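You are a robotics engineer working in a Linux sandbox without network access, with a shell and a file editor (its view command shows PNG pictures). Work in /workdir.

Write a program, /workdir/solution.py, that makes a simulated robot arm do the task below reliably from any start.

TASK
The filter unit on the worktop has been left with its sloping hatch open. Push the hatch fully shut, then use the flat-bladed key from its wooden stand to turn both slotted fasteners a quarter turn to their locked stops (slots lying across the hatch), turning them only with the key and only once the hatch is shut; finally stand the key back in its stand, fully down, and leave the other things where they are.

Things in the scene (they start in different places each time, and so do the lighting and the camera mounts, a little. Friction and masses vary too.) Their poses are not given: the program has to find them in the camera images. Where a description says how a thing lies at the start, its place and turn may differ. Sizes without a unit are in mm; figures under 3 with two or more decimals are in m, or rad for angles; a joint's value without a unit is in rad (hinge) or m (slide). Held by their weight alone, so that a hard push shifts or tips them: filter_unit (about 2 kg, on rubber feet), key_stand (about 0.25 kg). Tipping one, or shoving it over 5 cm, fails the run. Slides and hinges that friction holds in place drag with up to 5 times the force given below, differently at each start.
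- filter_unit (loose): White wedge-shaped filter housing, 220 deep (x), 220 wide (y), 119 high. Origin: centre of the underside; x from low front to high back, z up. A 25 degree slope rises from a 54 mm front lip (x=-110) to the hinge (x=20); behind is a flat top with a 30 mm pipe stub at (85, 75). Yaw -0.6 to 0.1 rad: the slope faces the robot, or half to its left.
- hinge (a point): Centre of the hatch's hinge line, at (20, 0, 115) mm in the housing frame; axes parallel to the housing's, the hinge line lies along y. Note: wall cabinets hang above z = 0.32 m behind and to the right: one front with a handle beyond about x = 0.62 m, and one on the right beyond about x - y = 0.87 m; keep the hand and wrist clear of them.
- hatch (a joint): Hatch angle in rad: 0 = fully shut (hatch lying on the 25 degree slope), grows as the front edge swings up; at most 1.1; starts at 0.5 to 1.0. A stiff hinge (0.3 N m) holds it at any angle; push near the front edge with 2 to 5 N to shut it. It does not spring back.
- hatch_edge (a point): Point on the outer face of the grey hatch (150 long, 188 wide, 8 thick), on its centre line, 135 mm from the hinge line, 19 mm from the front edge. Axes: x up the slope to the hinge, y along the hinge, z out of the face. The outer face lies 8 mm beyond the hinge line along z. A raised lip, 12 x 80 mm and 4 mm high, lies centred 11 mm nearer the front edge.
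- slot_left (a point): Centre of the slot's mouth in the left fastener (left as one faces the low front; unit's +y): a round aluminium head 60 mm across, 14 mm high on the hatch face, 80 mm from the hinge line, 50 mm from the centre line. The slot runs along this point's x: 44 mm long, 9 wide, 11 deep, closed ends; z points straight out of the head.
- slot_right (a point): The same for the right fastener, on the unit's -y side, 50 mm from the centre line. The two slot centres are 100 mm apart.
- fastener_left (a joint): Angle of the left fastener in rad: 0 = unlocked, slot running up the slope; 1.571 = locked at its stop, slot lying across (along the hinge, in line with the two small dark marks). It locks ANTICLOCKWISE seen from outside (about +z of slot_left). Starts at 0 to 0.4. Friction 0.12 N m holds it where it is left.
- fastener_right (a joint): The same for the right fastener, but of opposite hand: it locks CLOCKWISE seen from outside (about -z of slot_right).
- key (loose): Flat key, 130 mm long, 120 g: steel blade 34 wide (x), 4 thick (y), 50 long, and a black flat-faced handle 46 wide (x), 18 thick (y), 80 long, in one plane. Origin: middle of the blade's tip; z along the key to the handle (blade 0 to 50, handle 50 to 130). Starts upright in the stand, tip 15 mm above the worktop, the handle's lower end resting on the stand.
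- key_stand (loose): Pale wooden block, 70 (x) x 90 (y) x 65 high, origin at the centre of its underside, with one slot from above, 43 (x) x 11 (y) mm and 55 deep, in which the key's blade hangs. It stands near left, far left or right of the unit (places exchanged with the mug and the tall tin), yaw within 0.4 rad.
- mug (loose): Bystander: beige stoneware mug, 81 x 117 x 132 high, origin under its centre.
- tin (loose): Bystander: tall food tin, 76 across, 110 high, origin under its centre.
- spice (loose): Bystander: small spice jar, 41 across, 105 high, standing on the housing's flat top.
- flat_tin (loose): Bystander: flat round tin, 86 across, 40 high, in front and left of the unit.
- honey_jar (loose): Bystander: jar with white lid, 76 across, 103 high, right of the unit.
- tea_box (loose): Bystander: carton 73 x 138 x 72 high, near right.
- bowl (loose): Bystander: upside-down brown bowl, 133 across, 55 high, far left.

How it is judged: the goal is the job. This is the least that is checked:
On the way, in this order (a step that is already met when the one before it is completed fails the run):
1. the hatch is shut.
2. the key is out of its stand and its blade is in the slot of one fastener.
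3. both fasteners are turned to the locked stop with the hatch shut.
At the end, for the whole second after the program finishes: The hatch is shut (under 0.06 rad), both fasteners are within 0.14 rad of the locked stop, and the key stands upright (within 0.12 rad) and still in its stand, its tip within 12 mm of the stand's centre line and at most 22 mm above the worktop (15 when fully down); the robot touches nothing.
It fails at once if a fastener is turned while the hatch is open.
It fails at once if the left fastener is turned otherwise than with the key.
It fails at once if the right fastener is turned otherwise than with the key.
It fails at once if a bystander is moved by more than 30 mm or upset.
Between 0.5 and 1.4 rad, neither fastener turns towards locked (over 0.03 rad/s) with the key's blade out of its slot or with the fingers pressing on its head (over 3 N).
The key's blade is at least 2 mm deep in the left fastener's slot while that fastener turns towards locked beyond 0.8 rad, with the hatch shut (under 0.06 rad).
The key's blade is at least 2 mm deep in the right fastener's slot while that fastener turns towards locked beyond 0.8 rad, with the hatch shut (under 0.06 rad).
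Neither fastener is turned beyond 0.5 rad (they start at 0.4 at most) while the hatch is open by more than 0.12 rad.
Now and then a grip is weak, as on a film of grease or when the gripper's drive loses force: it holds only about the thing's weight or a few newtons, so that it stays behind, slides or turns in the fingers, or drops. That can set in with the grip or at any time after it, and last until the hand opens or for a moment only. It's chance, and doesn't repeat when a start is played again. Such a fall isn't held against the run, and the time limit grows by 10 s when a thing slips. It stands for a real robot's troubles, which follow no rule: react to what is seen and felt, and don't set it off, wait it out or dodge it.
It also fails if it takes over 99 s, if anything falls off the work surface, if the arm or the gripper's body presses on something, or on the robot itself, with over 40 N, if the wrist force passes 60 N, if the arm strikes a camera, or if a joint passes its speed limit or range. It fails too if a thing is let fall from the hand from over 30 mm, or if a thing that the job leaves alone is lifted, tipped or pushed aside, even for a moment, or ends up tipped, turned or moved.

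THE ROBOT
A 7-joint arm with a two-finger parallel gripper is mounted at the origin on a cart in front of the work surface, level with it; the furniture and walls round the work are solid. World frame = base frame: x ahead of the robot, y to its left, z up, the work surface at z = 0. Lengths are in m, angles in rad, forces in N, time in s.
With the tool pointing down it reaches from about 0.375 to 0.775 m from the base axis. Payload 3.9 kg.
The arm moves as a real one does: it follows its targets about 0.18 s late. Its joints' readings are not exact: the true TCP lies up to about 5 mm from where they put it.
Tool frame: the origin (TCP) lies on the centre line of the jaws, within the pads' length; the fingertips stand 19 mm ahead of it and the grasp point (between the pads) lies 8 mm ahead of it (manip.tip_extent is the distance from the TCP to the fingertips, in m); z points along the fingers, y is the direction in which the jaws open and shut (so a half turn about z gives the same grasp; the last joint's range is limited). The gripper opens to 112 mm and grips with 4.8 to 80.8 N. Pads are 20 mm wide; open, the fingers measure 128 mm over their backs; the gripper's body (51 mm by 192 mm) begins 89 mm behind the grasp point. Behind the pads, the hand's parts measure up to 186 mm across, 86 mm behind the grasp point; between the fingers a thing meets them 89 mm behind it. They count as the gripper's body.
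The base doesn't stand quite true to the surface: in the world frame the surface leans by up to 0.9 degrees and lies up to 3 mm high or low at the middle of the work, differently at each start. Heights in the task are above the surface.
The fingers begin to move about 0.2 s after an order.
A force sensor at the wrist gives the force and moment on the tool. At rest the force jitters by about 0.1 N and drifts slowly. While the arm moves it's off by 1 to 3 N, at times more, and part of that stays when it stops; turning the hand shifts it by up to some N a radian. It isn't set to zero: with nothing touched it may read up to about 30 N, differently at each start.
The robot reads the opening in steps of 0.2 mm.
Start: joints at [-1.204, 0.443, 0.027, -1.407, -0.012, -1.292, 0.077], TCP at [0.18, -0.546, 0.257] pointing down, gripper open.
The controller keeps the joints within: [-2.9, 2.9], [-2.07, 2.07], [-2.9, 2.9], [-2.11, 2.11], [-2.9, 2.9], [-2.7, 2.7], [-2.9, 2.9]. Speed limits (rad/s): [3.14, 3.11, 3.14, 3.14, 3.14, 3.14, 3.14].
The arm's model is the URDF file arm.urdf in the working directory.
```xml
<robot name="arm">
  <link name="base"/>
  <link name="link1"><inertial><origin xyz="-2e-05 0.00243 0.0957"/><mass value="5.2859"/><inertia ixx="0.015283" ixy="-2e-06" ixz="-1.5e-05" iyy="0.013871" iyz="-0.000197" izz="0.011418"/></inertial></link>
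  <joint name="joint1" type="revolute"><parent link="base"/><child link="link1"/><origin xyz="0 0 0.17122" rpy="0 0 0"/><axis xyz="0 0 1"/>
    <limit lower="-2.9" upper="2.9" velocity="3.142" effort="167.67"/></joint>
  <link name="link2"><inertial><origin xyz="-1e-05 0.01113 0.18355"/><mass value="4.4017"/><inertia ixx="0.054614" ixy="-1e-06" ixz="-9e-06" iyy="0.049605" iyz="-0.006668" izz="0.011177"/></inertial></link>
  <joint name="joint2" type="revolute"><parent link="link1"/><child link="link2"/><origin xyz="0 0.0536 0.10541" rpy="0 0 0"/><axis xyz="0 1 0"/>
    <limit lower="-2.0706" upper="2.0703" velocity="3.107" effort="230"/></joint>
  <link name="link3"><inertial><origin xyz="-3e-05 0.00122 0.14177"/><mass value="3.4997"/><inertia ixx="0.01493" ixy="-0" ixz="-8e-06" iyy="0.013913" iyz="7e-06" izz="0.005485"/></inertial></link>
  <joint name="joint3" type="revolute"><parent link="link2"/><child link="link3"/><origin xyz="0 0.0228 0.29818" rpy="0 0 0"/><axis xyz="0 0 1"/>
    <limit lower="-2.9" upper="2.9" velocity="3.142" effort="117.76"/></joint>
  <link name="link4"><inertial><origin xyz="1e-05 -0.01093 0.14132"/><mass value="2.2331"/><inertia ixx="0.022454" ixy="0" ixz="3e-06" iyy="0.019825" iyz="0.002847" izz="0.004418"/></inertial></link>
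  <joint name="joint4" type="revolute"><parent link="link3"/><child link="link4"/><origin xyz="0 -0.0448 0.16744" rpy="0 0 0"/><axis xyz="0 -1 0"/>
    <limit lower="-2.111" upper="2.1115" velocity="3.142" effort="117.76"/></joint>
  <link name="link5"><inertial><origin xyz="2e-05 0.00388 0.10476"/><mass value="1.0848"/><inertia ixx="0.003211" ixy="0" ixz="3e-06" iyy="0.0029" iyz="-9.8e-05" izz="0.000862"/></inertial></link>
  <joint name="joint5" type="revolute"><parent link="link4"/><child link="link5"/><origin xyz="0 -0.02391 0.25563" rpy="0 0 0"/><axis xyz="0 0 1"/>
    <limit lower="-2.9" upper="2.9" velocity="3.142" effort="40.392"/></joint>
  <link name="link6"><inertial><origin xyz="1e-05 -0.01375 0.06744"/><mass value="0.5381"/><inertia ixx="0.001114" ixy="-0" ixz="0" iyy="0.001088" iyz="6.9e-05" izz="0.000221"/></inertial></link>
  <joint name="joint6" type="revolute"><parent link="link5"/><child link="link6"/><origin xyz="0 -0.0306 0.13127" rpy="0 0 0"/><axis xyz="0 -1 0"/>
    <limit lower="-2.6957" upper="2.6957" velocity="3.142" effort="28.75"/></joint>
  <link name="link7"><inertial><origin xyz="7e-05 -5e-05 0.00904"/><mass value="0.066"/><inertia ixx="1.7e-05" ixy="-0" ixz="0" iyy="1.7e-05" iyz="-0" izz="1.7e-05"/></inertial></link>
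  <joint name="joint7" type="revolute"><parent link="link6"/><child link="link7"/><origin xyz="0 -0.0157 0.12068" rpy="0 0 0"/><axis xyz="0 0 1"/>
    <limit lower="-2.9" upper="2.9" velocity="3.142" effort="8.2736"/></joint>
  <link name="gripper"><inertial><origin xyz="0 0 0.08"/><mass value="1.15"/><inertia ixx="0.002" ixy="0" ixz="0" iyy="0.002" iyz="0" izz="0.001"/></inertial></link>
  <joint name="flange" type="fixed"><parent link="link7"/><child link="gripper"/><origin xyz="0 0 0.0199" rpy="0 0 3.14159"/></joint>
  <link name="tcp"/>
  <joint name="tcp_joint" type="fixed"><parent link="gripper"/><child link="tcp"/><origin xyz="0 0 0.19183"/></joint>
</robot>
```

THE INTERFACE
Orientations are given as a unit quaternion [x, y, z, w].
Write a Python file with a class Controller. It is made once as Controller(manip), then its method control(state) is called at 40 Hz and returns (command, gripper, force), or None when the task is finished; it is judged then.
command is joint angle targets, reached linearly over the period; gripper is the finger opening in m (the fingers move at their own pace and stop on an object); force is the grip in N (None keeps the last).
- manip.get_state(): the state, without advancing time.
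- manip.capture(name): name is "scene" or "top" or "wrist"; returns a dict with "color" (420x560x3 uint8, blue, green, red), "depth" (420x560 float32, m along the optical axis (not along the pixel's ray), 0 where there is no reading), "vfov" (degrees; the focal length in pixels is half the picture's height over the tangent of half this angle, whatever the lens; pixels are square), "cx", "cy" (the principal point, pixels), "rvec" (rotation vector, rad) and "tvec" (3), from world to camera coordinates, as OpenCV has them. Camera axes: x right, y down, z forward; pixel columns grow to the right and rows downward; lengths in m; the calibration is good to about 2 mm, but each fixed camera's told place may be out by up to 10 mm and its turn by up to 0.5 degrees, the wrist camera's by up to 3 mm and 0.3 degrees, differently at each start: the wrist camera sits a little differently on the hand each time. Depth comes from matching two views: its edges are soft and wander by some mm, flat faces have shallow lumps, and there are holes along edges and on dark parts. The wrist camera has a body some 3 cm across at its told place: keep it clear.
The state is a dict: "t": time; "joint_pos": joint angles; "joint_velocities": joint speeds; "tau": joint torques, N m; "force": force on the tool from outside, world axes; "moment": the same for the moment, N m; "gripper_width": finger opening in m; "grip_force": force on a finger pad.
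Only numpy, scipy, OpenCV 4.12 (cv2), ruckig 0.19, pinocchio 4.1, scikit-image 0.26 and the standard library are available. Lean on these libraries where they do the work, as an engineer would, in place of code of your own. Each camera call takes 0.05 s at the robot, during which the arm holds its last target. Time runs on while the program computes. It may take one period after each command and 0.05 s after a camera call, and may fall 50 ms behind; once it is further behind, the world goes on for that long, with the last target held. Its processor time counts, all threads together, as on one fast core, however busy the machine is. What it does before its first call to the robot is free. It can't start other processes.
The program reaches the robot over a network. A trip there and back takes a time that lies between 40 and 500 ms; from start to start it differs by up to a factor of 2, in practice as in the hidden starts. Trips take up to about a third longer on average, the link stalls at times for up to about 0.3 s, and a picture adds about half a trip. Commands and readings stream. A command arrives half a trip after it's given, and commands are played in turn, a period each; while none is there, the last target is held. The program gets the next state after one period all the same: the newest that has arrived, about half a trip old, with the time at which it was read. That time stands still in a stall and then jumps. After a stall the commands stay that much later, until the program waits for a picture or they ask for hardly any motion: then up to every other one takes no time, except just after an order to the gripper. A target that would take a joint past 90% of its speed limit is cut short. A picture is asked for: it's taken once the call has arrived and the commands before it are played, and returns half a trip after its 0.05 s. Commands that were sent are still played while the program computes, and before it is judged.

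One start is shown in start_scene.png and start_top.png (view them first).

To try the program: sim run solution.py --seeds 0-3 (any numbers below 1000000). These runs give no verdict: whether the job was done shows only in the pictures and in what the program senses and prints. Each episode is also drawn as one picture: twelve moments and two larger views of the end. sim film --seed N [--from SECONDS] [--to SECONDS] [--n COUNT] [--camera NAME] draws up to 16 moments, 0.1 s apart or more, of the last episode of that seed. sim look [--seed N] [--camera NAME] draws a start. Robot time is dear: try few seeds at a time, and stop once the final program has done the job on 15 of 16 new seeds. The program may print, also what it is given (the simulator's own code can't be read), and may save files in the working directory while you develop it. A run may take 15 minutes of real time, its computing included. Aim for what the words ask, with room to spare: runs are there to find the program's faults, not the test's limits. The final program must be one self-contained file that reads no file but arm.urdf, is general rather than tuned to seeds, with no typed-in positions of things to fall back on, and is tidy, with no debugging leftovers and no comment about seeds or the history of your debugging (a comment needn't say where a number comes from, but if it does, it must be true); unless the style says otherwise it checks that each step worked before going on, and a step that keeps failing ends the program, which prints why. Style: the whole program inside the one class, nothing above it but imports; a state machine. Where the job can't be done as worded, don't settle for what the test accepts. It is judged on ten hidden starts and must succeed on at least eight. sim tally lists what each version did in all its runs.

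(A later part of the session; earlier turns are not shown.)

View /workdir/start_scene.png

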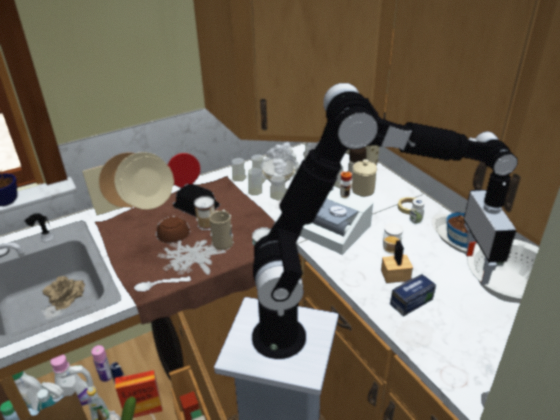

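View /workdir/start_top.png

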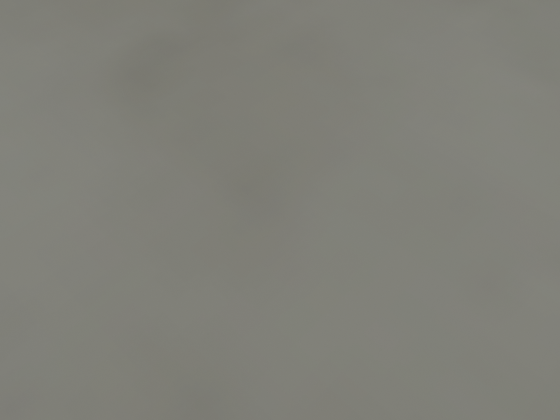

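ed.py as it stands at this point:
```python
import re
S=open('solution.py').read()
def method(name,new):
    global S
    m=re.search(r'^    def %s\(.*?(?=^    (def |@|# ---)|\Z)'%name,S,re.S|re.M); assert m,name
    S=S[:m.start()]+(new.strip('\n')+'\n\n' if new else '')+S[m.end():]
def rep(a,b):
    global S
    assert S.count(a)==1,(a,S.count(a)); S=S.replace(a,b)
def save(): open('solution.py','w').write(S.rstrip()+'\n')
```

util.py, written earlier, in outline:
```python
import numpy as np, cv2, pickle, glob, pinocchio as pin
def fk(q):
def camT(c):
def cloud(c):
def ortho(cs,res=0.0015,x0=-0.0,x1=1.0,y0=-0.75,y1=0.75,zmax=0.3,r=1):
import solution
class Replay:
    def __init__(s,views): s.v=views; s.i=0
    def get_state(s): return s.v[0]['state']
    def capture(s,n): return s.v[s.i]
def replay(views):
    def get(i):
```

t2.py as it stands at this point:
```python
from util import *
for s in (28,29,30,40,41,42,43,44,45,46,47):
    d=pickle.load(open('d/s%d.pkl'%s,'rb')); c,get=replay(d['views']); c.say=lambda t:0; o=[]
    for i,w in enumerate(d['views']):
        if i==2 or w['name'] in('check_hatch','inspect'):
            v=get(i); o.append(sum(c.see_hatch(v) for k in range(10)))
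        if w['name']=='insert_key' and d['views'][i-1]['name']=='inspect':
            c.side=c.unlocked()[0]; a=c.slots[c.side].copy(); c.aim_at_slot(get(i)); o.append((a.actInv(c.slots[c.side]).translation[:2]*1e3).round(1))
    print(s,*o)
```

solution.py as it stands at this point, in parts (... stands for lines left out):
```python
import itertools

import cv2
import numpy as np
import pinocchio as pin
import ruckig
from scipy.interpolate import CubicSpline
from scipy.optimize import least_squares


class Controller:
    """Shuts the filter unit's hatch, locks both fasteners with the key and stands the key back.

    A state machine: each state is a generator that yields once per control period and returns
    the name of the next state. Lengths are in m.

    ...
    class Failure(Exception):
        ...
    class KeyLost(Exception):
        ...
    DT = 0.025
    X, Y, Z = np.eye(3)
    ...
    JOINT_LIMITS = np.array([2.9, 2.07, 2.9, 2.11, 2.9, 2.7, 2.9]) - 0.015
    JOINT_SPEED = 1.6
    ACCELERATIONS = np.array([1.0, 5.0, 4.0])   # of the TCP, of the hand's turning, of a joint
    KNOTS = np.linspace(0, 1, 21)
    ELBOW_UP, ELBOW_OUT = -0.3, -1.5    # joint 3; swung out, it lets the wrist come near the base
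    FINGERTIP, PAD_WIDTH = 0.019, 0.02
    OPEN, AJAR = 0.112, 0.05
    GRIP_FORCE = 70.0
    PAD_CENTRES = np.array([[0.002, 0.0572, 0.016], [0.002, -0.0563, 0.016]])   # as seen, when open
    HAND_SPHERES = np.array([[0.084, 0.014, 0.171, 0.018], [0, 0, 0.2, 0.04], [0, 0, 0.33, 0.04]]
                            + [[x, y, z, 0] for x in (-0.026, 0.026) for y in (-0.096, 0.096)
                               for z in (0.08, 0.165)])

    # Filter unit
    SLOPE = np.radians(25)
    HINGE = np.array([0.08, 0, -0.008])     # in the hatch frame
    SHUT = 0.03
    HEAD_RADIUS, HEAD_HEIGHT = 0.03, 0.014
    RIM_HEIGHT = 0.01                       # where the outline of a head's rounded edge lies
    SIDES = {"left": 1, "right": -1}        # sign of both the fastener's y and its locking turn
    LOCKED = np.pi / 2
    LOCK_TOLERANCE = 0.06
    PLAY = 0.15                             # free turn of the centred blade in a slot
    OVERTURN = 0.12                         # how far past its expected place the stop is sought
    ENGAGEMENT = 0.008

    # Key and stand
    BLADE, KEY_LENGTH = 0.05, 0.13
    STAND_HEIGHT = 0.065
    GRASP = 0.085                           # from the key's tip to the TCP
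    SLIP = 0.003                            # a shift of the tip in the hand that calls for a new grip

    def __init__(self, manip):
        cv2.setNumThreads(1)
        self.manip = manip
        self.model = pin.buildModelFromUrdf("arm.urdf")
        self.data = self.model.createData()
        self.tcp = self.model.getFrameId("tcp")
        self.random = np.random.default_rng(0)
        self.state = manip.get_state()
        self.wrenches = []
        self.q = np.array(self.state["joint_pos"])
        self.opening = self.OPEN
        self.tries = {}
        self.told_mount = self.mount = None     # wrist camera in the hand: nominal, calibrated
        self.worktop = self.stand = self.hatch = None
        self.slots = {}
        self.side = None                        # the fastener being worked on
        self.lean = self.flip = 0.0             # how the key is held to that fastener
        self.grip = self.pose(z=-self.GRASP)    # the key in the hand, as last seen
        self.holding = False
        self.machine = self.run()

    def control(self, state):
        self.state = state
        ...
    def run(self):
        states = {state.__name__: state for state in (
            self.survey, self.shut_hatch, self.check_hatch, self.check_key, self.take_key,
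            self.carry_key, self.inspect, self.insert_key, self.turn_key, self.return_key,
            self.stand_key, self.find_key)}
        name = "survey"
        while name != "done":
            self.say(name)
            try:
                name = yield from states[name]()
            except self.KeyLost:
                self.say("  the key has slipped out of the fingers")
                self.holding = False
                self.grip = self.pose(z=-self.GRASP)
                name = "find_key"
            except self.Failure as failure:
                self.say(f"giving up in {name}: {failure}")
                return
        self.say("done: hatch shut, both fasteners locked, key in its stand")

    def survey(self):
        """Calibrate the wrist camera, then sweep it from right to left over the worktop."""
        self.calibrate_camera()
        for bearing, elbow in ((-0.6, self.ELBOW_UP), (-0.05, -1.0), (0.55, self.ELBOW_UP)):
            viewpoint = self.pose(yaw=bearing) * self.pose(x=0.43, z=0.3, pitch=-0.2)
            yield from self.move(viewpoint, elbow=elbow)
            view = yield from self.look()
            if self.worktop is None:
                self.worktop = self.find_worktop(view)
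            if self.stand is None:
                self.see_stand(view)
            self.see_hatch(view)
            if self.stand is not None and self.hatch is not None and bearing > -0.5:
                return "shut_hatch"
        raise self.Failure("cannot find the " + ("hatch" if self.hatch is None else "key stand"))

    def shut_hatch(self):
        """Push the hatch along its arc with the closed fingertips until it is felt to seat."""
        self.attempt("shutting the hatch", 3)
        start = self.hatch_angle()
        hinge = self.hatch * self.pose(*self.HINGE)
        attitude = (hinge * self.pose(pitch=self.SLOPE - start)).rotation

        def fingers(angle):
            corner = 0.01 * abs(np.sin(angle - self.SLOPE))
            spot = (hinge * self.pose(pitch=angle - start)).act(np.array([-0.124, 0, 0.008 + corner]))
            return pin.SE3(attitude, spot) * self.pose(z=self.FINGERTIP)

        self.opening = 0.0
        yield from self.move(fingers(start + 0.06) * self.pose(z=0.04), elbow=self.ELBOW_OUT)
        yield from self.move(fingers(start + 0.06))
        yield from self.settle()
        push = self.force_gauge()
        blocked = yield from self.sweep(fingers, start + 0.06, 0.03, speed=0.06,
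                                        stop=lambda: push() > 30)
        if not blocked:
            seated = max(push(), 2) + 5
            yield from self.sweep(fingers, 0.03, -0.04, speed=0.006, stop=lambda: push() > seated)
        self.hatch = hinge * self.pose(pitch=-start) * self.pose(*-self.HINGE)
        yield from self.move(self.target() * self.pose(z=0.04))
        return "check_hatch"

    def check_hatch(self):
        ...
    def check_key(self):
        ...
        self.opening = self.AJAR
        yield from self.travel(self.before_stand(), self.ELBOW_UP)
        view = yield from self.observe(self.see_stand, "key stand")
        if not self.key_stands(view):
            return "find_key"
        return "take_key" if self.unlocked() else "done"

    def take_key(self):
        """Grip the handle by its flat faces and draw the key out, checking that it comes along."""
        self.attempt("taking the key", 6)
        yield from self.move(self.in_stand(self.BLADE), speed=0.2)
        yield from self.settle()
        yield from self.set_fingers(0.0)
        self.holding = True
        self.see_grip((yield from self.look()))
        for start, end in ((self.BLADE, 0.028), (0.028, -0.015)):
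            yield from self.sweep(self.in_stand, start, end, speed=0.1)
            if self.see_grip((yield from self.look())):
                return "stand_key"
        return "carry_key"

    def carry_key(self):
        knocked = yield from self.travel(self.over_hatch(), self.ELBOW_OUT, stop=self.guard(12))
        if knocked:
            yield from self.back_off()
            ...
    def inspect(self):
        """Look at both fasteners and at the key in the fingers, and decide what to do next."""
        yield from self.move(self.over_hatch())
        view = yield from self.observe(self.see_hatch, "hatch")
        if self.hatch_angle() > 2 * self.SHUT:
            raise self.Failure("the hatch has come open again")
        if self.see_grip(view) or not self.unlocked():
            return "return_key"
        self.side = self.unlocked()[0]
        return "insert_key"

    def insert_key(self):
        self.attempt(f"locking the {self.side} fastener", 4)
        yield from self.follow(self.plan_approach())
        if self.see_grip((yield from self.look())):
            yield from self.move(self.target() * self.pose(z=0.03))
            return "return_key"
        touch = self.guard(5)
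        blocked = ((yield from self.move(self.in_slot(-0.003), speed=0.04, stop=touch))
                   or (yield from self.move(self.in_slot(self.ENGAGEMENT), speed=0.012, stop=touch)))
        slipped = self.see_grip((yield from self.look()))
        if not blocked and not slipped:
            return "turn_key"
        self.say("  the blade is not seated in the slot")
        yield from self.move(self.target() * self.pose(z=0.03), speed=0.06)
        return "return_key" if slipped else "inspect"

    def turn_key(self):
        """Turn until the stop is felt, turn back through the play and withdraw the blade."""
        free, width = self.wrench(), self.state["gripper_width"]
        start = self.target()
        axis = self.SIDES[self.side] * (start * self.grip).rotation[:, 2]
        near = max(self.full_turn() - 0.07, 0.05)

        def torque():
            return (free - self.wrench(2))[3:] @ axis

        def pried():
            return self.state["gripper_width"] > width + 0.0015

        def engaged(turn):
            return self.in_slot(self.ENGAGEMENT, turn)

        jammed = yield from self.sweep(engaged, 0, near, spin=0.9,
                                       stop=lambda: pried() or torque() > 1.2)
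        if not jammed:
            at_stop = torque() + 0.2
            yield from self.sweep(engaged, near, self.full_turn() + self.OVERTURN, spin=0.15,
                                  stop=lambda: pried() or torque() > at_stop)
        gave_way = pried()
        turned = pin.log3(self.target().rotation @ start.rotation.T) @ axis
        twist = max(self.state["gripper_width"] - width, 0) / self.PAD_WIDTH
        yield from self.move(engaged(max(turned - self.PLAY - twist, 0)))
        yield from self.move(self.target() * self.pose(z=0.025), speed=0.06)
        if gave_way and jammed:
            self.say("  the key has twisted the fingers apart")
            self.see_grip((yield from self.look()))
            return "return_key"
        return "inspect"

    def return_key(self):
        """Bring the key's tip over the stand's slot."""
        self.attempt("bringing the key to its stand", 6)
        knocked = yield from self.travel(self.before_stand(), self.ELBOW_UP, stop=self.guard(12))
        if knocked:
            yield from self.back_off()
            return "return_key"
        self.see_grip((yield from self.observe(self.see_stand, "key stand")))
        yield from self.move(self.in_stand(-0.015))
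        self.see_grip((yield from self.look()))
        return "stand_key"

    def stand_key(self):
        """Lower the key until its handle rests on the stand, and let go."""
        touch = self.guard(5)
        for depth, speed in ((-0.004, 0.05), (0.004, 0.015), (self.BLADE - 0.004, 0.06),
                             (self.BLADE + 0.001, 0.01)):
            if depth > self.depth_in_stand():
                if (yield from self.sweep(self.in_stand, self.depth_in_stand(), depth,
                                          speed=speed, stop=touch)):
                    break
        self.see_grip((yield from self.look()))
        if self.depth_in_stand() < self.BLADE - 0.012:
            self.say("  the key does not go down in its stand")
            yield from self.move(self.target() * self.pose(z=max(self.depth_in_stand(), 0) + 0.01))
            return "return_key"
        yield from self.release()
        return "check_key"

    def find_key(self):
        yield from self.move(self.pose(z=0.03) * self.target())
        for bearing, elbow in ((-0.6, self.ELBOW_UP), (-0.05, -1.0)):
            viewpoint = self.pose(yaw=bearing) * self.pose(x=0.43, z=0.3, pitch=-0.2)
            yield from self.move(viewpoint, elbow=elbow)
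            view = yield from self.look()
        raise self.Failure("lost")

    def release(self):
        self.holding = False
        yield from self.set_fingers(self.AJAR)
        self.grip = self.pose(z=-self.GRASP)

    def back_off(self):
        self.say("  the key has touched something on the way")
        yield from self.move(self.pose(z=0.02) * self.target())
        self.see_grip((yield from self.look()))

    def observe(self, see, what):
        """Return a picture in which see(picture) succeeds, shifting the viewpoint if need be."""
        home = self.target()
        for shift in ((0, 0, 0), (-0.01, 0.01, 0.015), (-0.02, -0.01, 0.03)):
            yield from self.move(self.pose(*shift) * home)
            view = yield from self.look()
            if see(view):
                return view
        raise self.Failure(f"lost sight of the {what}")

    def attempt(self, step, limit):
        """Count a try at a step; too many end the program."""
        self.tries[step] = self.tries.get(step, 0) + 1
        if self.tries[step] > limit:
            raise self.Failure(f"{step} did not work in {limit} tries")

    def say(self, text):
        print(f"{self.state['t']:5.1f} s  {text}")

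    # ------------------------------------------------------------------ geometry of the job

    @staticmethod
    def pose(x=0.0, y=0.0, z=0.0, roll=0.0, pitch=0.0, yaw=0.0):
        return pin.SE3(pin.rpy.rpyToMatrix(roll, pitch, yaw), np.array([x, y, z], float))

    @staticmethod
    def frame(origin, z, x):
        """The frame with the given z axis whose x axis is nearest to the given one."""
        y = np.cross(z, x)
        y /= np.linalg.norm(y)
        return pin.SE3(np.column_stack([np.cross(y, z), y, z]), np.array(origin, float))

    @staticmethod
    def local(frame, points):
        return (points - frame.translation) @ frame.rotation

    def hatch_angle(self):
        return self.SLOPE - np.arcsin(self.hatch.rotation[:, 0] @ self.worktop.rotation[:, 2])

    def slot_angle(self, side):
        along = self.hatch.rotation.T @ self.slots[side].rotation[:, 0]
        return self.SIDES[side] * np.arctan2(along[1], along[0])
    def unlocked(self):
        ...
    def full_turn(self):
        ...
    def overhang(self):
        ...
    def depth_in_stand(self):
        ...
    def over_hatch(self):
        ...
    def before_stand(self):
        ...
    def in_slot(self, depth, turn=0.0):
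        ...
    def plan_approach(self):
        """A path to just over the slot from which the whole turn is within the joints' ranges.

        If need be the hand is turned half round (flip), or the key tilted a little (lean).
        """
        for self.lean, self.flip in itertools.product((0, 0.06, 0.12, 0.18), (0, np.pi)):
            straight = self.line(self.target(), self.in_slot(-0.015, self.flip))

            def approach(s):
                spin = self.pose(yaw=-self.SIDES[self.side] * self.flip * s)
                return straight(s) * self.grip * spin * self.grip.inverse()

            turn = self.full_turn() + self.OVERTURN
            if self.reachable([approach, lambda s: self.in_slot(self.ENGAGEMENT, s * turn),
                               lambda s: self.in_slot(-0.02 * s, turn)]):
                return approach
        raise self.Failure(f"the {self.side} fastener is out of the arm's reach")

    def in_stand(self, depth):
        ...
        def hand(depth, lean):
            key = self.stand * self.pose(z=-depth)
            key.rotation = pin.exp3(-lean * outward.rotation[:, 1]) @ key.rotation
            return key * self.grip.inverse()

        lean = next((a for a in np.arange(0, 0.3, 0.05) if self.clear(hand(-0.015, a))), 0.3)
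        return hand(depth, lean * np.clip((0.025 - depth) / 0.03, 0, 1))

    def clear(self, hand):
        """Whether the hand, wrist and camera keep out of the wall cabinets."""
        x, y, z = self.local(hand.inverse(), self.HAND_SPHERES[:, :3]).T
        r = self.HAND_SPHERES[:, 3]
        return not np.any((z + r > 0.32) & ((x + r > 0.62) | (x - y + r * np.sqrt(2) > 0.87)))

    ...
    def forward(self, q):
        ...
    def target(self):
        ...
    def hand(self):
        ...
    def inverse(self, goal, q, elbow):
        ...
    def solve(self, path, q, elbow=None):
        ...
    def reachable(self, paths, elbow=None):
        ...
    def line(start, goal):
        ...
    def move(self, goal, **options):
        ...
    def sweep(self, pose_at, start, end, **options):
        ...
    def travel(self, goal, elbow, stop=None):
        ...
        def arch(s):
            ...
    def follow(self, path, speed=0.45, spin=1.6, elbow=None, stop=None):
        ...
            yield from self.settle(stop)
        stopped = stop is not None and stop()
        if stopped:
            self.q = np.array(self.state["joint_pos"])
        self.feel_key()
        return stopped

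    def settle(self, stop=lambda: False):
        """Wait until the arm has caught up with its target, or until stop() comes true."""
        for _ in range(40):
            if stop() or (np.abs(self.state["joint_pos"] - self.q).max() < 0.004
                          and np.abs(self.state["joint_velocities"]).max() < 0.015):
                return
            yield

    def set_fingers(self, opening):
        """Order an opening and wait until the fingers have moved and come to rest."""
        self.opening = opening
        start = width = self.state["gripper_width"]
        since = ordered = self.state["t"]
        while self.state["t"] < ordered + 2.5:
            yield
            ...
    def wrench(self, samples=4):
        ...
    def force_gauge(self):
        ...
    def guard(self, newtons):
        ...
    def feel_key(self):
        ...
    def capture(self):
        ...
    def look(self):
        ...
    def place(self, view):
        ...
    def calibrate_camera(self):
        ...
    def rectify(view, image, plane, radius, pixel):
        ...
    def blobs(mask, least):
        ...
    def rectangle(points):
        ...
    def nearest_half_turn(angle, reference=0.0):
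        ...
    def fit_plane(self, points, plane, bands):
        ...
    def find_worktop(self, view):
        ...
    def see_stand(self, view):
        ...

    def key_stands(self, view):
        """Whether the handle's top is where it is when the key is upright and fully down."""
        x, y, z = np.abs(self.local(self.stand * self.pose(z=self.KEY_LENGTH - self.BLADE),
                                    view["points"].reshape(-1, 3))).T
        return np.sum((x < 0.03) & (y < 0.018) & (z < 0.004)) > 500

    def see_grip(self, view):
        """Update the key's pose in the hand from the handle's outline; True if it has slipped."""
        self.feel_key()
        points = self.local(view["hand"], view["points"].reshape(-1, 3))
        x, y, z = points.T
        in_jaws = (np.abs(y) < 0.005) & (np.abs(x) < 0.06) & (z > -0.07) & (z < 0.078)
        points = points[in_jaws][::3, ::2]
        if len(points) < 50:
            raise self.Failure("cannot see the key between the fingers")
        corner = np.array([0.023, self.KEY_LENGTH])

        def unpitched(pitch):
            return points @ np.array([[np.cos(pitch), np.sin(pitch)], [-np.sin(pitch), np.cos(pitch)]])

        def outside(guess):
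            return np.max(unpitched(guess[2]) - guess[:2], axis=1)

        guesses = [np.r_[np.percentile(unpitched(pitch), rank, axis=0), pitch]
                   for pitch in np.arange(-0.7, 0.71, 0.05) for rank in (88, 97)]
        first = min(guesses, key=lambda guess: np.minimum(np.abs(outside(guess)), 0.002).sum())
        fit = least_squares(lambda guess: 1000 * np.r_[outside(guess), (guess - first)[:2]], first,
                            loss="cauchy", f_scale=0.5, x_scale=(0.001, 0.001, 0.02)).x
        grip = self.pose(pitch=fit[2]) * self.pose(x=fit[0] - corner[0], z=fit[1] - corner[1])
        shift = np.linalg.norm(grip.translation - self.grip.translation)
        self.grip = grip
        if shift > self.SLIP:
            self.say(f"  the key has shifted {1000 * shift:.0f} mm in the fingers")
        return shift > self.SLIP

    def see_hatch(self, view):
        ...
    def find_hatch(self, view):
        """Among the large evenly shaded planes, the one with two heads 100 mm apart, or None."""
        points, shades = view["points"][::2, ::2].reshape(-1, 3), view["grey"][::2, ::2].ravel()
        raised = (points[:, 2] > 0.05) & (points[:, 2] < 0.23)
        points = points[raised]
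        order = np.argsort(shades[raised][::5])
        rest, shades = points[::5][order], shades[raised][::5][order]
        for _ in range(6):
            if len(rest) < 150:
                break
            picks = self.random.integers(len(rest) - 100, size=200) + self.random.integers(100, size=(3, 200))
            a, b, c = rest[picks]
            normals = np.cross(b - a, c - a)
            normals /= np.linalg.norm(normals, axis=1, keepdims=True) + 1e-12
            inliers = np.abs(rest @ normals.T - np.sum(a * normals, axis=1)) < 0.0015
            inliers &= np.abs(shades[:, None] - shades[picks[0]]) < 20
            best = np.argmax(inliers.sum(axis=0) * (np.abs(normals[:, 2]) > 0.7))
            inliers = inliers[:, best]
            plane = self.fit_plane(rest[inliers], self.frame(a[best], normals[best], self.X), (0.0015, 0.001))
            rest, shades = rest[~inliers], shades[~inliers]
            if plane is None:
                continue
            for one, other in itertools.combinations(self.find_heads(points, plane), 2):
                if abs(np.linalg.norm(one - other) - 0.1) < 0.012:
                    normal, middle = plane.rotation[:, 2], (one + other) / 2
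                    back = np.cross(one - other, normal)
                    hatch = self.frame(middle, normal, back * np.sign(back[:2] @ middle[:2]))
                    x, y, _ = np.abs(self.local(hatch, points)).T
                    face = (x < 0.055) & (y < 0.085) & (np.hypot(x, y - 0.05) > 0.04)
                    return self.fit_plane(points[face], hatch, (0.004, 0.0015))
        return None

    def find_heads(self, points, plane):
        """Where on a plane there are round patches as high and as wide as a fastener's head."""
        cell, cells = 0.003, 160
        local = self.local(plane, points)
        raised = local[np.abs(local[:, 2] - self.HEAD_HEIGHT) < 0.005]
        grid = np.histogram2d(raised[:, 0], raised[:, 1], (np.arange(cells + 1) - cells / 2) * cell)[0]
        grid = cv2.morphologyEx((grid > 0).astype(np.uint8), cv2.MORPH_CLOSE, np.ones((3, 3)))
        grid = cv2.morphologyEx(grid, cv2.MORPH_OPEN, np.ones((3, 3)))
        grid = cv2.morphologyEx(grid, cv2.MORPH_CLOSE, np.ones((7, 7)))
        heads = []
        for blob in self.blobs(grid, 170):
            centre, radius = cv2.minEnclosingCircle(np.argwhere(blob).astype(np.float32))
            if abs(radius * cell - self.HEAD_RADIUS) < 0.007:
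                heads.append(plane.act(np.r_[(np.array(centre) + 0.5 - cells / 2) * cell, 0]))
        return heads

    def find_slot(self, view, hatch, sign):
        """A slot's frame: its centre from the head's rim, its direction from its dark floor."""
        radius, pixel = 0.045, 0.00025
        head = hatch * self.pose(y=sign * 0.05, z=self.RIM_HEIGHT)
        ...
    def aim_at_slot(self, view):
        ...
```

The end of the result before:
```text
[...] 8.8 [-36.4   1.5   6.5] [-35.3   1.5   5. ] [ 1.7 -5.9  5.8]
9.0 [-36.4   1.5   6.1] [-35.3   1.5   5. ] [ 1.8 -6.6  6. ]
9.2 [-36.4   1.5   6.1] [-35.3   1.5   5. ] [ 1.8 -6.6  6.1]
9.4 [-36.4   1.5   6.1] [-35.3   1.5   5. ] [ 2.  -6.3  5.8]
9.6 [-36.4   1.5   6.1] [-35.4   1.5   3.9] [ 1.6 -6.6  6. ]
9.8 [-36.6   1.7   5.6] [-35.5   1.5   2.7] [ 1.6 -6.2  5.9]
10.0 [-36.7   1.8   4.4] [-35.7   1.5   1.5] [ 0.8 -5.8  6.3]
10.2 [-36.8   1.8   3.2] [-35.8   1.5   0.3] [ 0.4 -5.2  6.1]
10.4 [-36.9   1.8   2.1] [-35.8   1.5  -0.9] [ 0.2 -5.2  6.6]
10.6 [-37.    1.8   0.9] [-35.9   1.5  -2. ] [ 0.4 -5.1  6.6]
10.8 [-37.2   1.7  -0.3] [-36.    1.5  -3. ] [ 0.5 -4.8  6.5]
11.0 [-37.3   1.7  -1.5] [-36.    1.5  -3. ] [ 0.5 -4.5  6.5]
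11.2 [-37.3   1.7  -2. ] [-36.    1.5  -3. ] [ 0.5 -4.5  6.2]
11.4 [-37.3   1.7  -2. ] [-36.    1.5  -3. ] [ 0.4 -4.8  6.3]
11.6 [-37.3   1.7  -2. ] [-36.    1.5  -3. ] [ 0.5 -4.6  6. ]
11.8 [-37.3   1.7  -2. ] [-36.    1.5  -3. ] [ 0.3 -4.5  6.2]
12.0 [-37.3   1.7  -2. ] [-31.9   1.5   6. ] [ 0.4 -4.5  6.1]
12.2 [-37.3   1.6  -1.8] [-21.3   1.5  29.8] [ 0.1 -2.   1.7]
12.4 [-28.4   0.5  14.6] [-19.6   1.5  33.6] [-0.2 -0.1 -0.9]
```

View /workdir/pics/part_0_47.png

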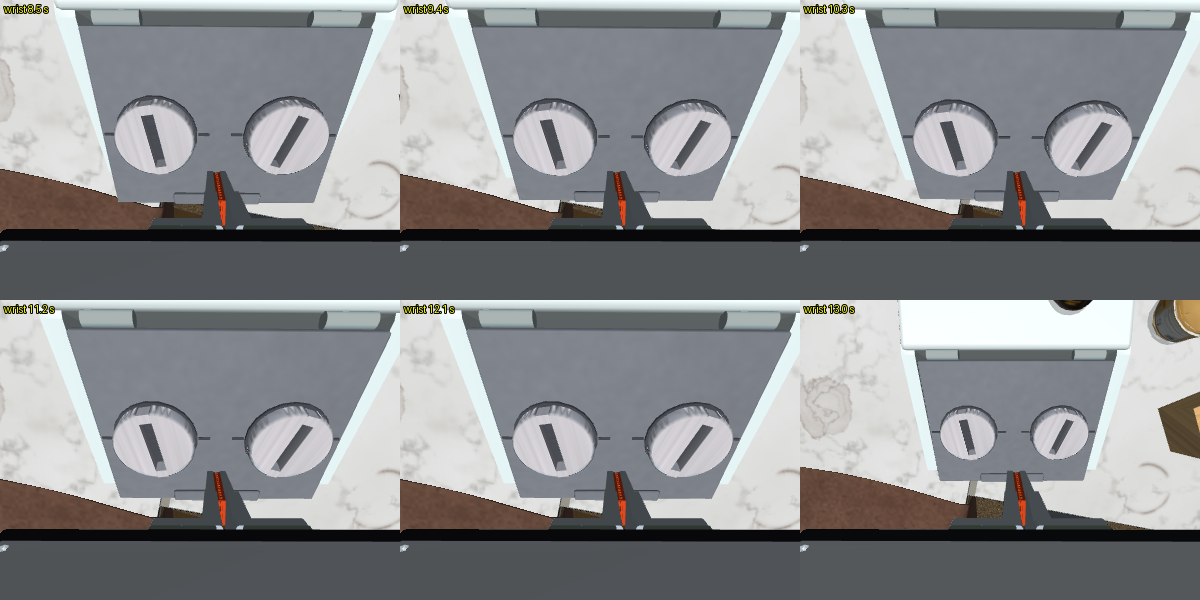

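```bash
cd /workdir; cat > e4.py <<'E'
from ed import *
rep("RIM_HEIGHT = 0.01 ","RIM_HEIGHT = 0.011")
rep("SHUT = 0.03","SHUT = 0.012")
rep("self.hatch_angle() > 2 * self.SHUT","self.hatch_angle() > 3 * self.SHUT")
rep("fingers, 0.03, -0.04, speed","fingers, 0.02, -0.09, speed")
rep("start + 0.06, 0.03, speed","start + 0.06, 0.02, speed")
rep("from scipy.optimize import least_squares\n","from scipy.optimize import least_squares\nfrom skimage.feature import peak_local_max\n")
rep("# a shift of the tip in the hand that calls for a new grip","# a shift of the tip in the hand that counts as a slip")
rep("SLIP = 0.003","SLIP = 0.004")
rep('''                               for z in (0.08, 0.165)])
''','''                               for z in (0.08, 0.165)])
    HAND_BOXES = np.array([                 # fingers 70 mm apart, carriages, body, camera, wrist
        [(-0.013, 0.033, -0.014), (0.013, 0.05, 0.035)], [(-0.013, -0.05, -0.014), (0.013, -0.033, 0.035)],
        [(-0.02, -0.075, 0.035), (0.02, 0.075, 0.075)], [(-0.033, -0.103, 0.075), (0.033, 0.103, 0.17)],
        [(0.06, -0.01, 0.145), (0.11, 0.04, 0.195)], [(-0.06, -0.06, 0.17), (0.06, 0.06, 0.39)]])
    VIEWPOINTS = ((-0.6, ELBOW_UP), (-0.05, -1.0), (0.55, ELBOW_UP))    # bearing from the base, elbow
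''')
rep('''        self.holding = False
        self.machine''','''        self.holding = False
        self.loose = False                      # the present grip has slipped or lost force
        self.seat = None                        # the key in the slot it has just turned
        self.fallen = self.obstacles = None     # a dropped key and the points round it
        self.machine''')
rep('''            self.carry_key, self.inspect, self.insert_key, self.turn_key, self.return_key,
            self.stand_key, self.find_key)}''','''            self.carry_key, self.inspect, self.insert_key, self.turn_key, self.withdraw_key,
            self.regrip_in_slot, self.return_key, self.stand_key, self.find_key, self.pick_up_key)}''')
rep('''        for bearing, elbow in ((-0.6, self.ELBOW_UP), (-0.05, -1.0), (0.55, self.ELBOW_UP)):
            viewpoint = self.pose(yaw=bearing) * self.pose(x=0.43, z=0.3, pitch=-0.2)
            yield from self.move(viewpoint, elbow=elbow)
''','''        for bearing, elbow in self.VIEWPOINTS:
            yield from self.move(self.viewpoint(bearing), elbow=elbow)
''')
method('take_key','''
    def take_key(self):
        """Grip the handle by its flat faces and draw the key out, checking that it comes along."""
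        self.attempt("taking the key", 6)
        yield from self.move(self.in_stand(self.BLADE), speed=0.2)
        yield from self.grasp()
        for start, end in ((self.BLADE, 0.028), (0.028, -0.015)):
            yield from self.sweep(self.in_stand, start, end, speed=0.1)
            self.see_grip((yield from self.look()))
            if self.loose:
                return "stand_key"
        return "carry_key"
''')
rep('''        if self.see_grip(view) or not self.unlocked():
''','''        self.see_grip(view)
        if not self.unlocked() or not self.grip_will_do():
''')
method('insert_key','''
    def insert_key(self):
        """Hover over the slot, correct the aim by eye and lower the blade by feel."""
        self.attempt(f"locking the {self.side} fastener", 4)
        yield from self.follow(self.plan_approach())
        view = yield from self.look()
        if not self.see_grip(view):
            self.aim_at_slot(view)
        slot = self.slots[self.side]
        if self.grip_will_do():
            yield from self.lower(self.in_slot, slot, ((-0.003, 0.04), (self.ENGAGEMENT, 0.012)))
            self.see_grip((yield from self.look()))
            if self.depth_in(slot) > 0.005 and self.grip_will_do():
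                return "turn_key"
        self.say("  the blade is not seated in the slot")
        yield from self.move(self.target() * self.pose(z=0.025), speed=0.06)
        return "inspect"
''')
method('turn_key','''
    def turn_key(self):
        """Turn until the stop is felt, then turn back through the play to free the blade."""
        width, start = self.state["gripper_width"], self.target()
        axis = self.SIDES[self.side] * (start * self.grip).rotation[:, 2]
        near = max(self.full_turn() - 0.06, 0.05)

        def engaged(turn):
            return self.in_slot(self.ENGAGEMENT, turn)

        def turned():
            return pin.log3(self.hand().rotation @ start.rotation.T) @ axis

        def pried():
            return max(self.state["gripper_width"] - width, 0)

        def resisted(torque):
            moment, angle = self.wrench()[3:], turned()
            return lambda: pried() > 0.0015 or ((moment - self.wrench(2)[3:]) @ axis
                                                > torque + self.TORQUE_DRIFT * (turned() - angle))

        if not (yield from self.sweep(engaged, 0, near, spin=0.9, stop=resisted(1.0))):
            yield from self.sweep(engaged, near, self.full_turn() + self.OVERTURN, spin=0.15,
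                                  stop=resisted(0.15))
        yield from self.move(engaged(max(turned() - self.PLAY - pried() / self.PAD_WIDTH, 0)))
        self.seat = self.target() * self.grip
        return "withdraw_key"

    def withdraw_key(self):
        """Draw the blade out. A slot lying across the slope can hold the key for a new grip."""
        yield from self.move(self.seat * self.pose(z=0.022) * self.grip.inverse(), speed=0.06)
        self.see_grip((yield from self.look()))
        across = abs(self.seat.rotation[2, 0]) < 0.15
        return "regrip_in_slot" if self.loose and across else "inspect"

    def regrip_in_slot(self):
        self.attempt("gripping the key anew in the slot", 4)

        def in_seat(depth):
            return self.seat * self.pose(z=-depth) * self.grip.inverse()

        if self.reach([self.line(self.target(), in_seat(0))]) is None:
            return "inspect"
        if self.depth_in(self.seat) < -self.ENGAGEMENT:
            yield from self.move(in_seat(self.depth_in(self.seat)))
        yield from self.lower(in_seat, self.seat, ((0.002, 0.015),))
        if self.depth_in(self.seat) < -0.004:
            yield from self.move(in_seat(-0.022), speed=0.06)
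            return "inspect"
        yield from self.release(0.036)
        yield from self.move(in_seat(0.003), speed=0.06)
        yield from self.grasp()
        return "withdraw_key"
''')
method('stand_key','''
    def stand_key(self):
        """Lower the key until its handle rests on the stand, and let go."""
        yield from self.lower(self.in_stand, self.stand, self.INTO_STAND)
        self.see_grip((yield from self.look()))
        depth = self.depth_in(self.stand)
        if depth < self.BLADE - 0.012:
            self.say("  the key does not go down in its stand")
            yield from self.move(self.pose(z=max(depth, 0) + 0.012) * self.target(), speed=0.1)
            return "return_key"
        yield from self.release(self.AJAR)
        return "check_key"
''')
rep("    STAND_HEIGHT = 0.065\n","    STAND_HEIGHT = 0.065\n    INTO_STAND = ((-0.004, 0.05), (0.004, 0.012), (0.046, 0.06), (0.051, 0.01))     # depth, speed\n")
method('find_key','''
    def find_key(self):
        """Look over the worktop for a key that has dropped."""
        self.attempt("getting the dropped key back", 3)
        self.opening = 0.07
        self.fallen, clouds = None, []
        nearest_first = sorted(self.VIEWPOINTS[:2], key=lambda place: np.linalg.norm(
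            self.viewpoint(place[0]).translation - self.target().translation))
        for bearing, elbow in nearest_first + [self.VIEWPOINTS[2]]:
            yield from self.travel(self.viewpoint(bearing), elbow)
            view = yield from self.look()
            if self.key_stands(view):
                return "check_key"
            clouds.append(self.surfaces(view))
            if self.fallen is None:
                self.fallen = self.find_lying_key(view)
            if self.fallen is not None and len(clouds) > 1:
                self.obstacles = np.vstack(clouds)
                return "pick_up_key"
        raise self.Failure("the dropped key is nowhere to be seen lying flat")

    def pick_up_key(self):
        """Grip the lying key by the handle's edges with the hand aslant, and set it in its stand."""
        grasp, self.grip, out, back = self.plan_pick_up()
        for goal, elbow in out:
            yield from self.move(goal, elbow=elbow)
        yield from self.move(grasp * self.pose(z=0.008), speed=0.08)
        yield from self.settle()
        yield from self.move(grasp, speed=0.012, stop=self.guard(5))
        yield from self.set_fingers(0.0)
        self.holding = True
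        for goal, elbow in back:
            yield from self.move(goal, elbow=elbow)
        yield from self.settle()
        stand = self.stand
        for offset in (0, 0.004, -0.004, 0.008, -0.008):
            self.stand = stand * self.pose(y=offset)
            yield from self.move(self.in_stand(-0.008))
            yield from self.lower(self.in_stand, self.stand, self.INTO_STAND[1:])
            if self.depth_in(self.stand) > self.BLADE - 0.012:
                yield from self.release(0.07)
                yield from self.move(self.target() * self.pose(z=0.05))
                yield from self.move(back[-2][0])
                return "check_key"
            yield from self.move(self.in_stand(-0.008))
        raise self.Failure("the picked-up key does not go into its stand")

    # ------------------------------------------------------------------ steps shared by states

    def grasp(self):
        yield from self.settle()
        yield from self.set_fingers(0.0)
        self.holding, self.loose = True, False
        self.grip = self.find_grip((yield from self.look()))
''')
method('release','''
    def release(self, opening):
        self.holding = False
        yield from self.set_fingers(opening)
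        self.grip = self.pose(z=-self.GRASP)

    def lower(self, pose_at, mouth, stages):
        """Lower the key into a slot in (depth, speed) stages, stopping if it touches."""
        touch = self.guard(5)
        for depth, speed in stages:
            now = self.depth_in(mouth)
            if depth > now and (yield from self.sweep(pose_at, now, depth, speed=speed, stop=touch)):
                return
''')
method('depth_in_stand','''
    def depth_in(self, mouth):
        return -mouth.actInv(self.target() * self.grip).translation[2]

    def grip_will_do(self):
        """Whether the key is held straight, deep and firmly enough to turn a fastener."""
        return (abs(self.grip.rotation[0, 2]) < 0.1 and 0.065 < -self.grip.translation[2] < 0.12
                and self.state["grip_force"] > 0.4 * self.GRIP_FORCE)

    def viewpoint(self, bearing):
        return self.pose(yaw=bearing) * self.pose(x=0.43, z=0.3, pitch=-0.2)
''')
rep('''            if self.reachable([approach, lambda s: self.in_slot(self.ENGAGEMENT, s * turn),
                               lambda s: self.in_slot(-0.02 * s, turn)]):''','''            if self.reach([approach, lambda s: self.in_slot(self.ENGAGEMENT, s * turn),
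                           lambda s: self.in_slot(-0.02 * s, turn)]) is not None:''')
method('reachable','''
    def reach(self, paths, q=None, elbow=None):
        """The joint angles after following these paths with room to spare; None if the arm cannot."""
        joints = [self.q if q is None else q]
        for path in paths:
            joints = self.solve(path, joints[-1], elbow)
            if joints is None or np.any(np.abs(joints[1:]) > self.JOINT_LIMITS - 0.015):
                return None
        return joints[-1]
''')
rep('''    def clear(self, hand):''','''    def plan_pick_up(self):
        """A grasp on the fallen key, the key in the hand, and (pose, elbow) routes there and to the stand."""
        elbows = (self.ELBOW_UP, self.ELBOW_OUT)
        for slant, flip in itertools.product((0.8, 0.6, 0.4, 0.2), (0, np.pi)):
            grasp = (self.fallen * self.pose(y=0.01 * np.sin(slant) - 0.006, z=0.085, roll=slant - np.pi / 2)
                     * self.pose(z=self.FINGERTIP, yaw=np.pi / 2 + flip))
            out = [self.aloft(grasp), grasp * self.pose(z=0.05), grasp]
            up = [self.pose(z=0.06) * grasp, self.aloft(grasp)]
            picks = [(elbow, self.free_route(out + up, self.q, elbow)) for elbow in elbows]
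            for (first, q), turn, second in itertools.product(picks, (0, np.pi), elbows):
                if q is None:
                    continue
                grip = grasp.actInv(self.fallen) * self.pose(yaw=turn)
                above, down = (self.stand * self.pose(z=z) * grip.inverse() for z in (0.025, -self.BLADE))
                if self.free_route([self.aloft(above), above, down, down * self.pose(z=0.05)], q, second) is not None:
                    return (grasp, grip, [(pose, first) for pose in out[:2]],
                            [(pose, first) for pose in up] + [(self.aloft(above), second), (above, second)])
        raise self.Failure("the dropped key lies where the hand cannot safely get it")

    def aloft(self, hand):
        """A hand pose raised above everything on the worktop and drawn in from the cabinets."""
        bearing = hand.translation[:2] / np.linalg.norm(hand.translation[:2])
        return pin.SE3(hand.rotation, np.r_[0.47 * bearing, 0.28])

    def free_route(self, poses, q, elbow):
        """The joint angles after straight moves through poses; None if out of reach or obstructed."""
        paths = [self.line(a, b) for a, b in zip([self.forward(q)] + poses, poses)]
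        end = self.reach(paths, q, elbow)
        if end is None:
            return None
        for hand in (path(s) for path in paths for s in (0.25, 0.5, 0.75, 1)):
            points = self.local(hand, self.obstacles)
            points = points[(points[:, 2] > -0.02) & (np.abs(points[:, :2]).max(axis=1) < 0.11), None]
            inside = np.all((points > self.HAND_BOXES[:, 0]) & (points < self.HAND_BOXES[:, 1]), axis=2)
            if inside.sum() > 2 or not self.clear(hand):
                return None
        return end

    def clear(self, hand):''')
method('settle','''
    def settle(self, stop=lambda: False):
        """Wait until the arm is at rest (under load, short of its target), or until stop() comes true."""
        start = self.state["t"]
        while not stop() and self.state["t"] < start + 1.2:
            arrived = np.abs(self.state["joint_pos"] - self.q).max() < 0.004 or self.state["t"] > start + 0.6
            if arrived and np.abs(self.state["joint_velocities"]).max() < 0.015:
                return
            yield
''')
rep('''    def see_grip(self, view):
        """Update the key's pose in the hand from the handle's outline; True if it has slipped."""
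''','''    def surfaces(self, view):
        """A thinned cloud of what is in view, without the hand and the stray points along edges."""
        step = cv2.morphologyEx(cv2.medianBlur(view["depth"], 3), cv2.MORPH_GRADIENT, np.ones((3, 3)))
        beyond_hand = self.local(view["hand"], view["points"])[..., 2] < -0.04
        keep = (step < 0.012) & beyond_hand & (view["points"][..., 2] > -0.02)
        return view["points"][::3, ::3][keep[::3, ::3]]

    def find_lying_key(self, view):
        """The frame (y up) of a key lying flat, from its black 80 x 46 mm handle and its blade, or None."""
        height = self.local(self.worktop, view["points"])[..., 2]
        for shade in (30, 45, 60, 80, 100):
            dark = (view["color"].max(axis=2) < shade) & ~((height < 0.008) | (height > 0.2))
            for blob in self.blobs(cv2.morphologyEx(dark.astype(np.uint8), cv2.MORPH_OPEN, np.ones((9, 9))), 900):
                points = view["points"][blob & np.isfinite(height)]
                face = self.fit_plane(points, self.pose(*points.mean(axis=0)), (0.04, 0.006, 0.003, 0.0015))
                if face is None:
                    continue
                local = self.local(face, points)
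                centre, sides, angle = self.rectangle(local[np.abs(local[:, 2]) < 0.004, :2])
                if np.abs(sides - (0.078, 0.044)).max() > 0.008:
                    continue
                for yaw in (angle, angle + np.pi):
                    key = face * self.pose(*centre, yaw=yaw) * self.pose(-0.09, 0, -0.009, np.pi / 2, 0, np.pi / 2)
                    x, y, z = self.local(key, view["points"].reshape(-1, 3)).T
                    blade = y[(np.abs(x) < 0.012) & (z > 0.008) & (z < 0.04)]
                    if len(blade) > 50 and np.median(np.abs(blade - 0.002)) < 0.0025:
                        return key
        return None

    def see_grip(self, view):
        """Update the key's pose in the hand and whether the grip is loose; True if the key has moved."""
        grip = self.find_grip(view)
        shift = np.linalg.norm(grip.translation - self.grip.translation)
        self.grip = grip
        if shift > self.SLIP or self.state["grip_force"] < 0.7 * self.GRIP_FORCE:
            self.say(f"  loose grip: {self.state['grip_force']:.0f} N, key shifted {1000 * shift:.0f} mm")
            self.loose = True
        return shift > self.SLIP

    def find_grip(self, view):
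        """The key's pose in the hand, from the corner made by the handle's top and edge."""
''')
rep('''        grip = self.pose(pitch=fit[2]) * self.pose(x=fit[0] - corner[0], z=fit[1] - corner[1])
        shift = np.linalg.norm(grip.translation - self.grip.translation)
        self.grip = grip
        if shift > self.SLIP:
            self.say(f"  the key has shifted {1000 * shift:.0f} mm in the fingers")
        return shift > self.SLIP
''','''        return self.pose(pitch=fit[2]) * self.pose(x=fit[0] - corner[0], z=fit[1] - corner[1])
''')
rep("(z < 0.004)) > 500","(z < 0.004)) > 400")
method('find_heads','''
    def find_heads(self, points, plane):
        """Where on a plane there are round patches as high and as wide as a fastener's head."""
        cell, cells = 0.003, 180
        local = self.local(plane, points)
        raised = local[np.abs(local[:, 2] - self.HEAD_HEIGHT) < 0.005]
        grid = np.histogram2d(raised[:, 0], raised[:, 1], (np.arange(cells + 1) - cells / 2) * cell)[0]
        grid = cv2.morphologyEx((grid > 0).astype(np.float32), cv2.MORPH_CLOSE, np.ones((3, 3)))
        distance = np.hypot(*np.mgrid[-14:15, -14:15]) * cell
        disc = distance < self.HEAD_RADIUS
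        ring = ~disc & (distance < 0.042)
        match = cv2.filter2D(grid, -1, disc / disc.sum() - ring / ring.sum())
        return [plane.act(np.r_[(peak + 0.5 - cells / 2) * cell, 0])
                for peak in peak_local_max(match, min_distance=10, threshold_abs=0.5)]
''')
save()
E
python3 e4.py; python3 t2.py
cat > mc.py <<'E'
# kinematic Monte Carlo of the whole sequence, no simulator
from util import *
import sys,collections
C=solution.Controller; rng=np.random.default_rng(int(sys.argv[1])); res=collections.Counter()
class Mk:
    def get_state(s): return dict(t=0,joint_pos=np.array([-1.204,.443,.027,-1.407,-.012,-1.292,.077]),joint_velocities=np.zeros(7),force=np.zeros(3),moment=np.zeros(3),gripper_width=.018,grip_force=70)
class K(C):
    def calibrate_camera(s):pass
    def look(s): yield
    def say(s,t): s.last=t; s.hist.append(t)
    def find_worktop(s,v): return s.pose()
    def see_stand(s,v): s.stand=s.S; return True
    def key_stands(s,v): return True
    def find_grip(s,v): return s.pose(z=-s.GRASP)
    def aim_at_slot(s,v): s.used.append((s.lean,round(s.flip)))
    def set_fingers(s,o): yield
    def see_hatch(s,v):
        s.hatch=s.U*s.pose(.02,0,.115,pitch=(0 if 'shut_hatch' in s.hist else s.a)-s.SLOPE)*s.pose(*-s.HINGE); n=s.hist.count('turn_key')
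        s.slots={k:s.hatch*s.pose(y=g*.05,z=.014,yaw=g*(1.571 if n>i else s.f[i])) for i,(k,g) in enumerate(s.SIDES.items())}; return True
for n in range(90):
    m=Mk(); c=K(m); c.hist=[];c.used=[]; u=(rng.uniform(.49,.64),rng.uniform(-.17,.1),rng.uniform(-.9,.1)); c.U=c.pose(u[0],u[1],yaw=u[2]); c.a=rng.uniform(.5,1); c.f=rng.uniform(0,.4,2)
    while 1:
        st=[(rng.uniform(.32,.5),rng.uniform(-.42,-.16)),(.36+rng.uniform(-.04,.04),.28+rng.uniform(-.04,.04)),(.5+rng.uniform(-.04,.04),.39+rng.uniform(-.04,.04))][rng.choice(3,p=[.6,.2,.2])]
        if st[0]-st[1]<.83 and np.hypot(*st)>.38: break
    sy=rng.uniform(-.6,.5); c.S=c.pose(*st,.065,yaw=sy); s=m.get_state(); worst=-1;wn=''
    while (r:=c.control(s)):
        s=dict(s,t=s['t']+.025,joint_pos=r[0]); x,y,z=c.local(c.target().inverse(),c.HAND_SPHERES[:,:3]).T; rr=c.HAND_SPHERES[:,3]
        w=np.minimum(z+rr-.32,np.maximum(x+rr-.62,(x-y-.87)/1.414+rr)).max()
        if w>worst: worst,wn=w,c.last
    res[c.last[:4]]+=1
    for k in c.used:res[k]+=1
    if c.last[:4]!='done' or worst>0: print(np.round(u,2),np.round(st,2),round(sy,2),c.last[:80],round(worst,3),wn)
print(res)
E
for i in 1 2 3; do OMP_NUM_THREADS=1 python3 mc.py $i > mc$i.txt & done; wait; cat mc?.txt
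```

```text
28 10 10 10 [-0.2  0.2] 10 [ 0.4 -0.2] 10
29 10 10 10 [0. 0.] 10 [ 0.2 -0.4] 10
30 10 10 10 [-0.6  0.6] 10 [-0.  -0.4] 10
40 10 10 10 [ 0.2 -0. ] 10 [ 0.8 -0.4] 10
41 10 10 10 [ 0.  -0.2] 10 [ 0.4 -0.2] 10
42 10 10 10 [0.  0.6] 10 10 [ 0.2 -0.6] 10 [ 0.6 -1.2] 10 [ 0.4 -1.2] 10 [ 0.6 -1.2] 10
43 10 10 10 [-0.2  0.4] 10 [0. 0.] 10
44 10 10 10 10 [-0.4  0.4] 10 [ 0.  -0.4] 10
45 10 10 10 [-0.4 -0.4] 10 [ 0.4 -0.4] 10
46 10 10 10 [-0.2 -0. ] 10 [ 0.2 -0.8] 10
47 10 10 10 [-0.8  0.6] 10 [-0.4 -1. ] 10
Traceback (most recent call last):
  File "/workdir/mc.py", line 26, in <module>
    while (r:=c.control(s)):
              ~~~~~~~~~^^^
  File "/workdir/solution.py", line 102, in control
    next(self.machine)
    ~~~~^^^^^^^^^^^^^^
  File "/workdir/solution.py", line 118, in run
    name = yield from states[name]()
           ^^^^^^^^^^^^^^^^^^^^^^^^^
  File "/workdir/solution.py", line 252, in turn_key
    if not (yield from self.sweep(engaged, 0, near, spin=0.9, stop=resisted(1.0))):
            ^^^^^^^^^^^^^^^^^^^^^^^^^^^^^^^^^^^^^^^^^^^^^^^^^^^^^^^^^^^^^^^^^^^^^
  File "/workdir/solution.py", line 598, in sweep
    return (yield from self.follow(lambda s: pose_at(start + s * (end - start)) * blend(s), **options))
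            ^^^^^^^^^^^^^^^^^^^^^^^^^^^^^^^^^^^^^^^^^^^^^^^^^^^^^^^^^^^^^^^^^^^^^^^^^^^^^^^^^^^^^^^^^^
  File "/workdir/solution.py", line 632, in follow
    if stop is not None and stop():
                            ~~~~^^
  File "/workdir/solution.py", line 250, in <lambda>
    > torque + self.TORQUE_DRIFT * (turned() - angle))
               ^^^^^^^^^^^^^^^^^
AttributeError: 'K' object has no attribute 'TORQUE_DRIFT'
Traceback (most recent call last):
  File "/workdir/mc.py", line 26, in <module>
    while (r:=c.control(s)):
              ~~~~~~~~~^^^
  File "/workdir/solution.py", line 102, in control
    next(self.machine)
    ~~~~^^^^^^^^^^^^^^
  File "/workdir/solution.py", line 118, in run
    name = yield from states[name]()
           ^^^^^^^^^^^^^^^^^^^^^^^^^
  File "/workdir/solution.py", line 252, in turn_key
    if not (yield from self.sweep(engaged, 0, near, spin=0.9, stop=resisted(1.0))):
            ^^^^^^^^^^^^^^^^^^^^^^^^^^^^^^^^^^^^^^^^^^^^^^^^^^^^^^^^^^^^^^^^^^^^^
  File "/workdir/solution.py", line 598, in sweep
    return (yield from self.follow(lambda s: pose_at(start + s * (end - start)) * blend(s), **options))
            ^^^^^^^^^^^^^^^^^^^^^^^^^^^^^^^^^^^^^^^^^^^^^^^^^^^^^^^^^^^^^^^^^^^^^^^^^^^^^^^^^^^^^^^^^^
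  File "/workdir/solution.py", line 632, in follow
    if stop is not None and stop():
                            ~~~~^^
  File "/workdir/solution.py", line 250, in <lambda>
    > torque + self.TORQUE_DRIFT * (turned() - angle))
               ^^^^^^^^^^^^^^^^^
AttributeError: 'K' object has no attribute 'TORQUE_DRIFT'
Traceback (most recent call last):
  File "/workdir/mc.py", line 26, in <module>
    while (r:=c.control(s)):
              ~~~~~~~~~^^^
  File "/workdir/solution.py", line 102, in control
    next(self.machine)
    ~~~~^^^^^^^^^^^^^^
  File "/workdir/solution.py", line 118, in run
    name = yield from states[name]()
           ^^^^^^^^^^^^^^^^^^^^^^^^^
  File "/workdir/solution.py", line 252, in turn_key
    if not (yield from self.sweep(engaged, 0, near, spin=0.9, stop=resisted(1.0))):
            ^^^^^^^^^^^^^^^^^^^^^^^^^^^^^^^^^^^^^^^^^^^^^^^^^^^^^^^^^^^^^^^^^^^^^
  File "/workdir/solution.py", line 598, in sweep
    return (yield from self.follow(lambda s: pose_at(start + s * (end - start)) * blend(s), **options))
            ^^^^^^^^^^^^^^^^^^^^^^^^^^^^^^^^^^^^^^^^^^^^^^^^^^^^^^^^^^^^^^^^^^^^^^^^^^^^^^^^^^^^^^^^^^
  File "/workdir/solution.py", line 632, in follow
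    if stop is not None and stop():
                            ~~~~^^
  File "/workdir/solution.py", line 250, in <lambda>
    > torque + self.TORQUE_DRIFT * (turned() - angle))
               ^^^^^^^^^^^^^^^^^
AttributeError: 'K' object has no attribute 'TORQUE_DRIFT'
```

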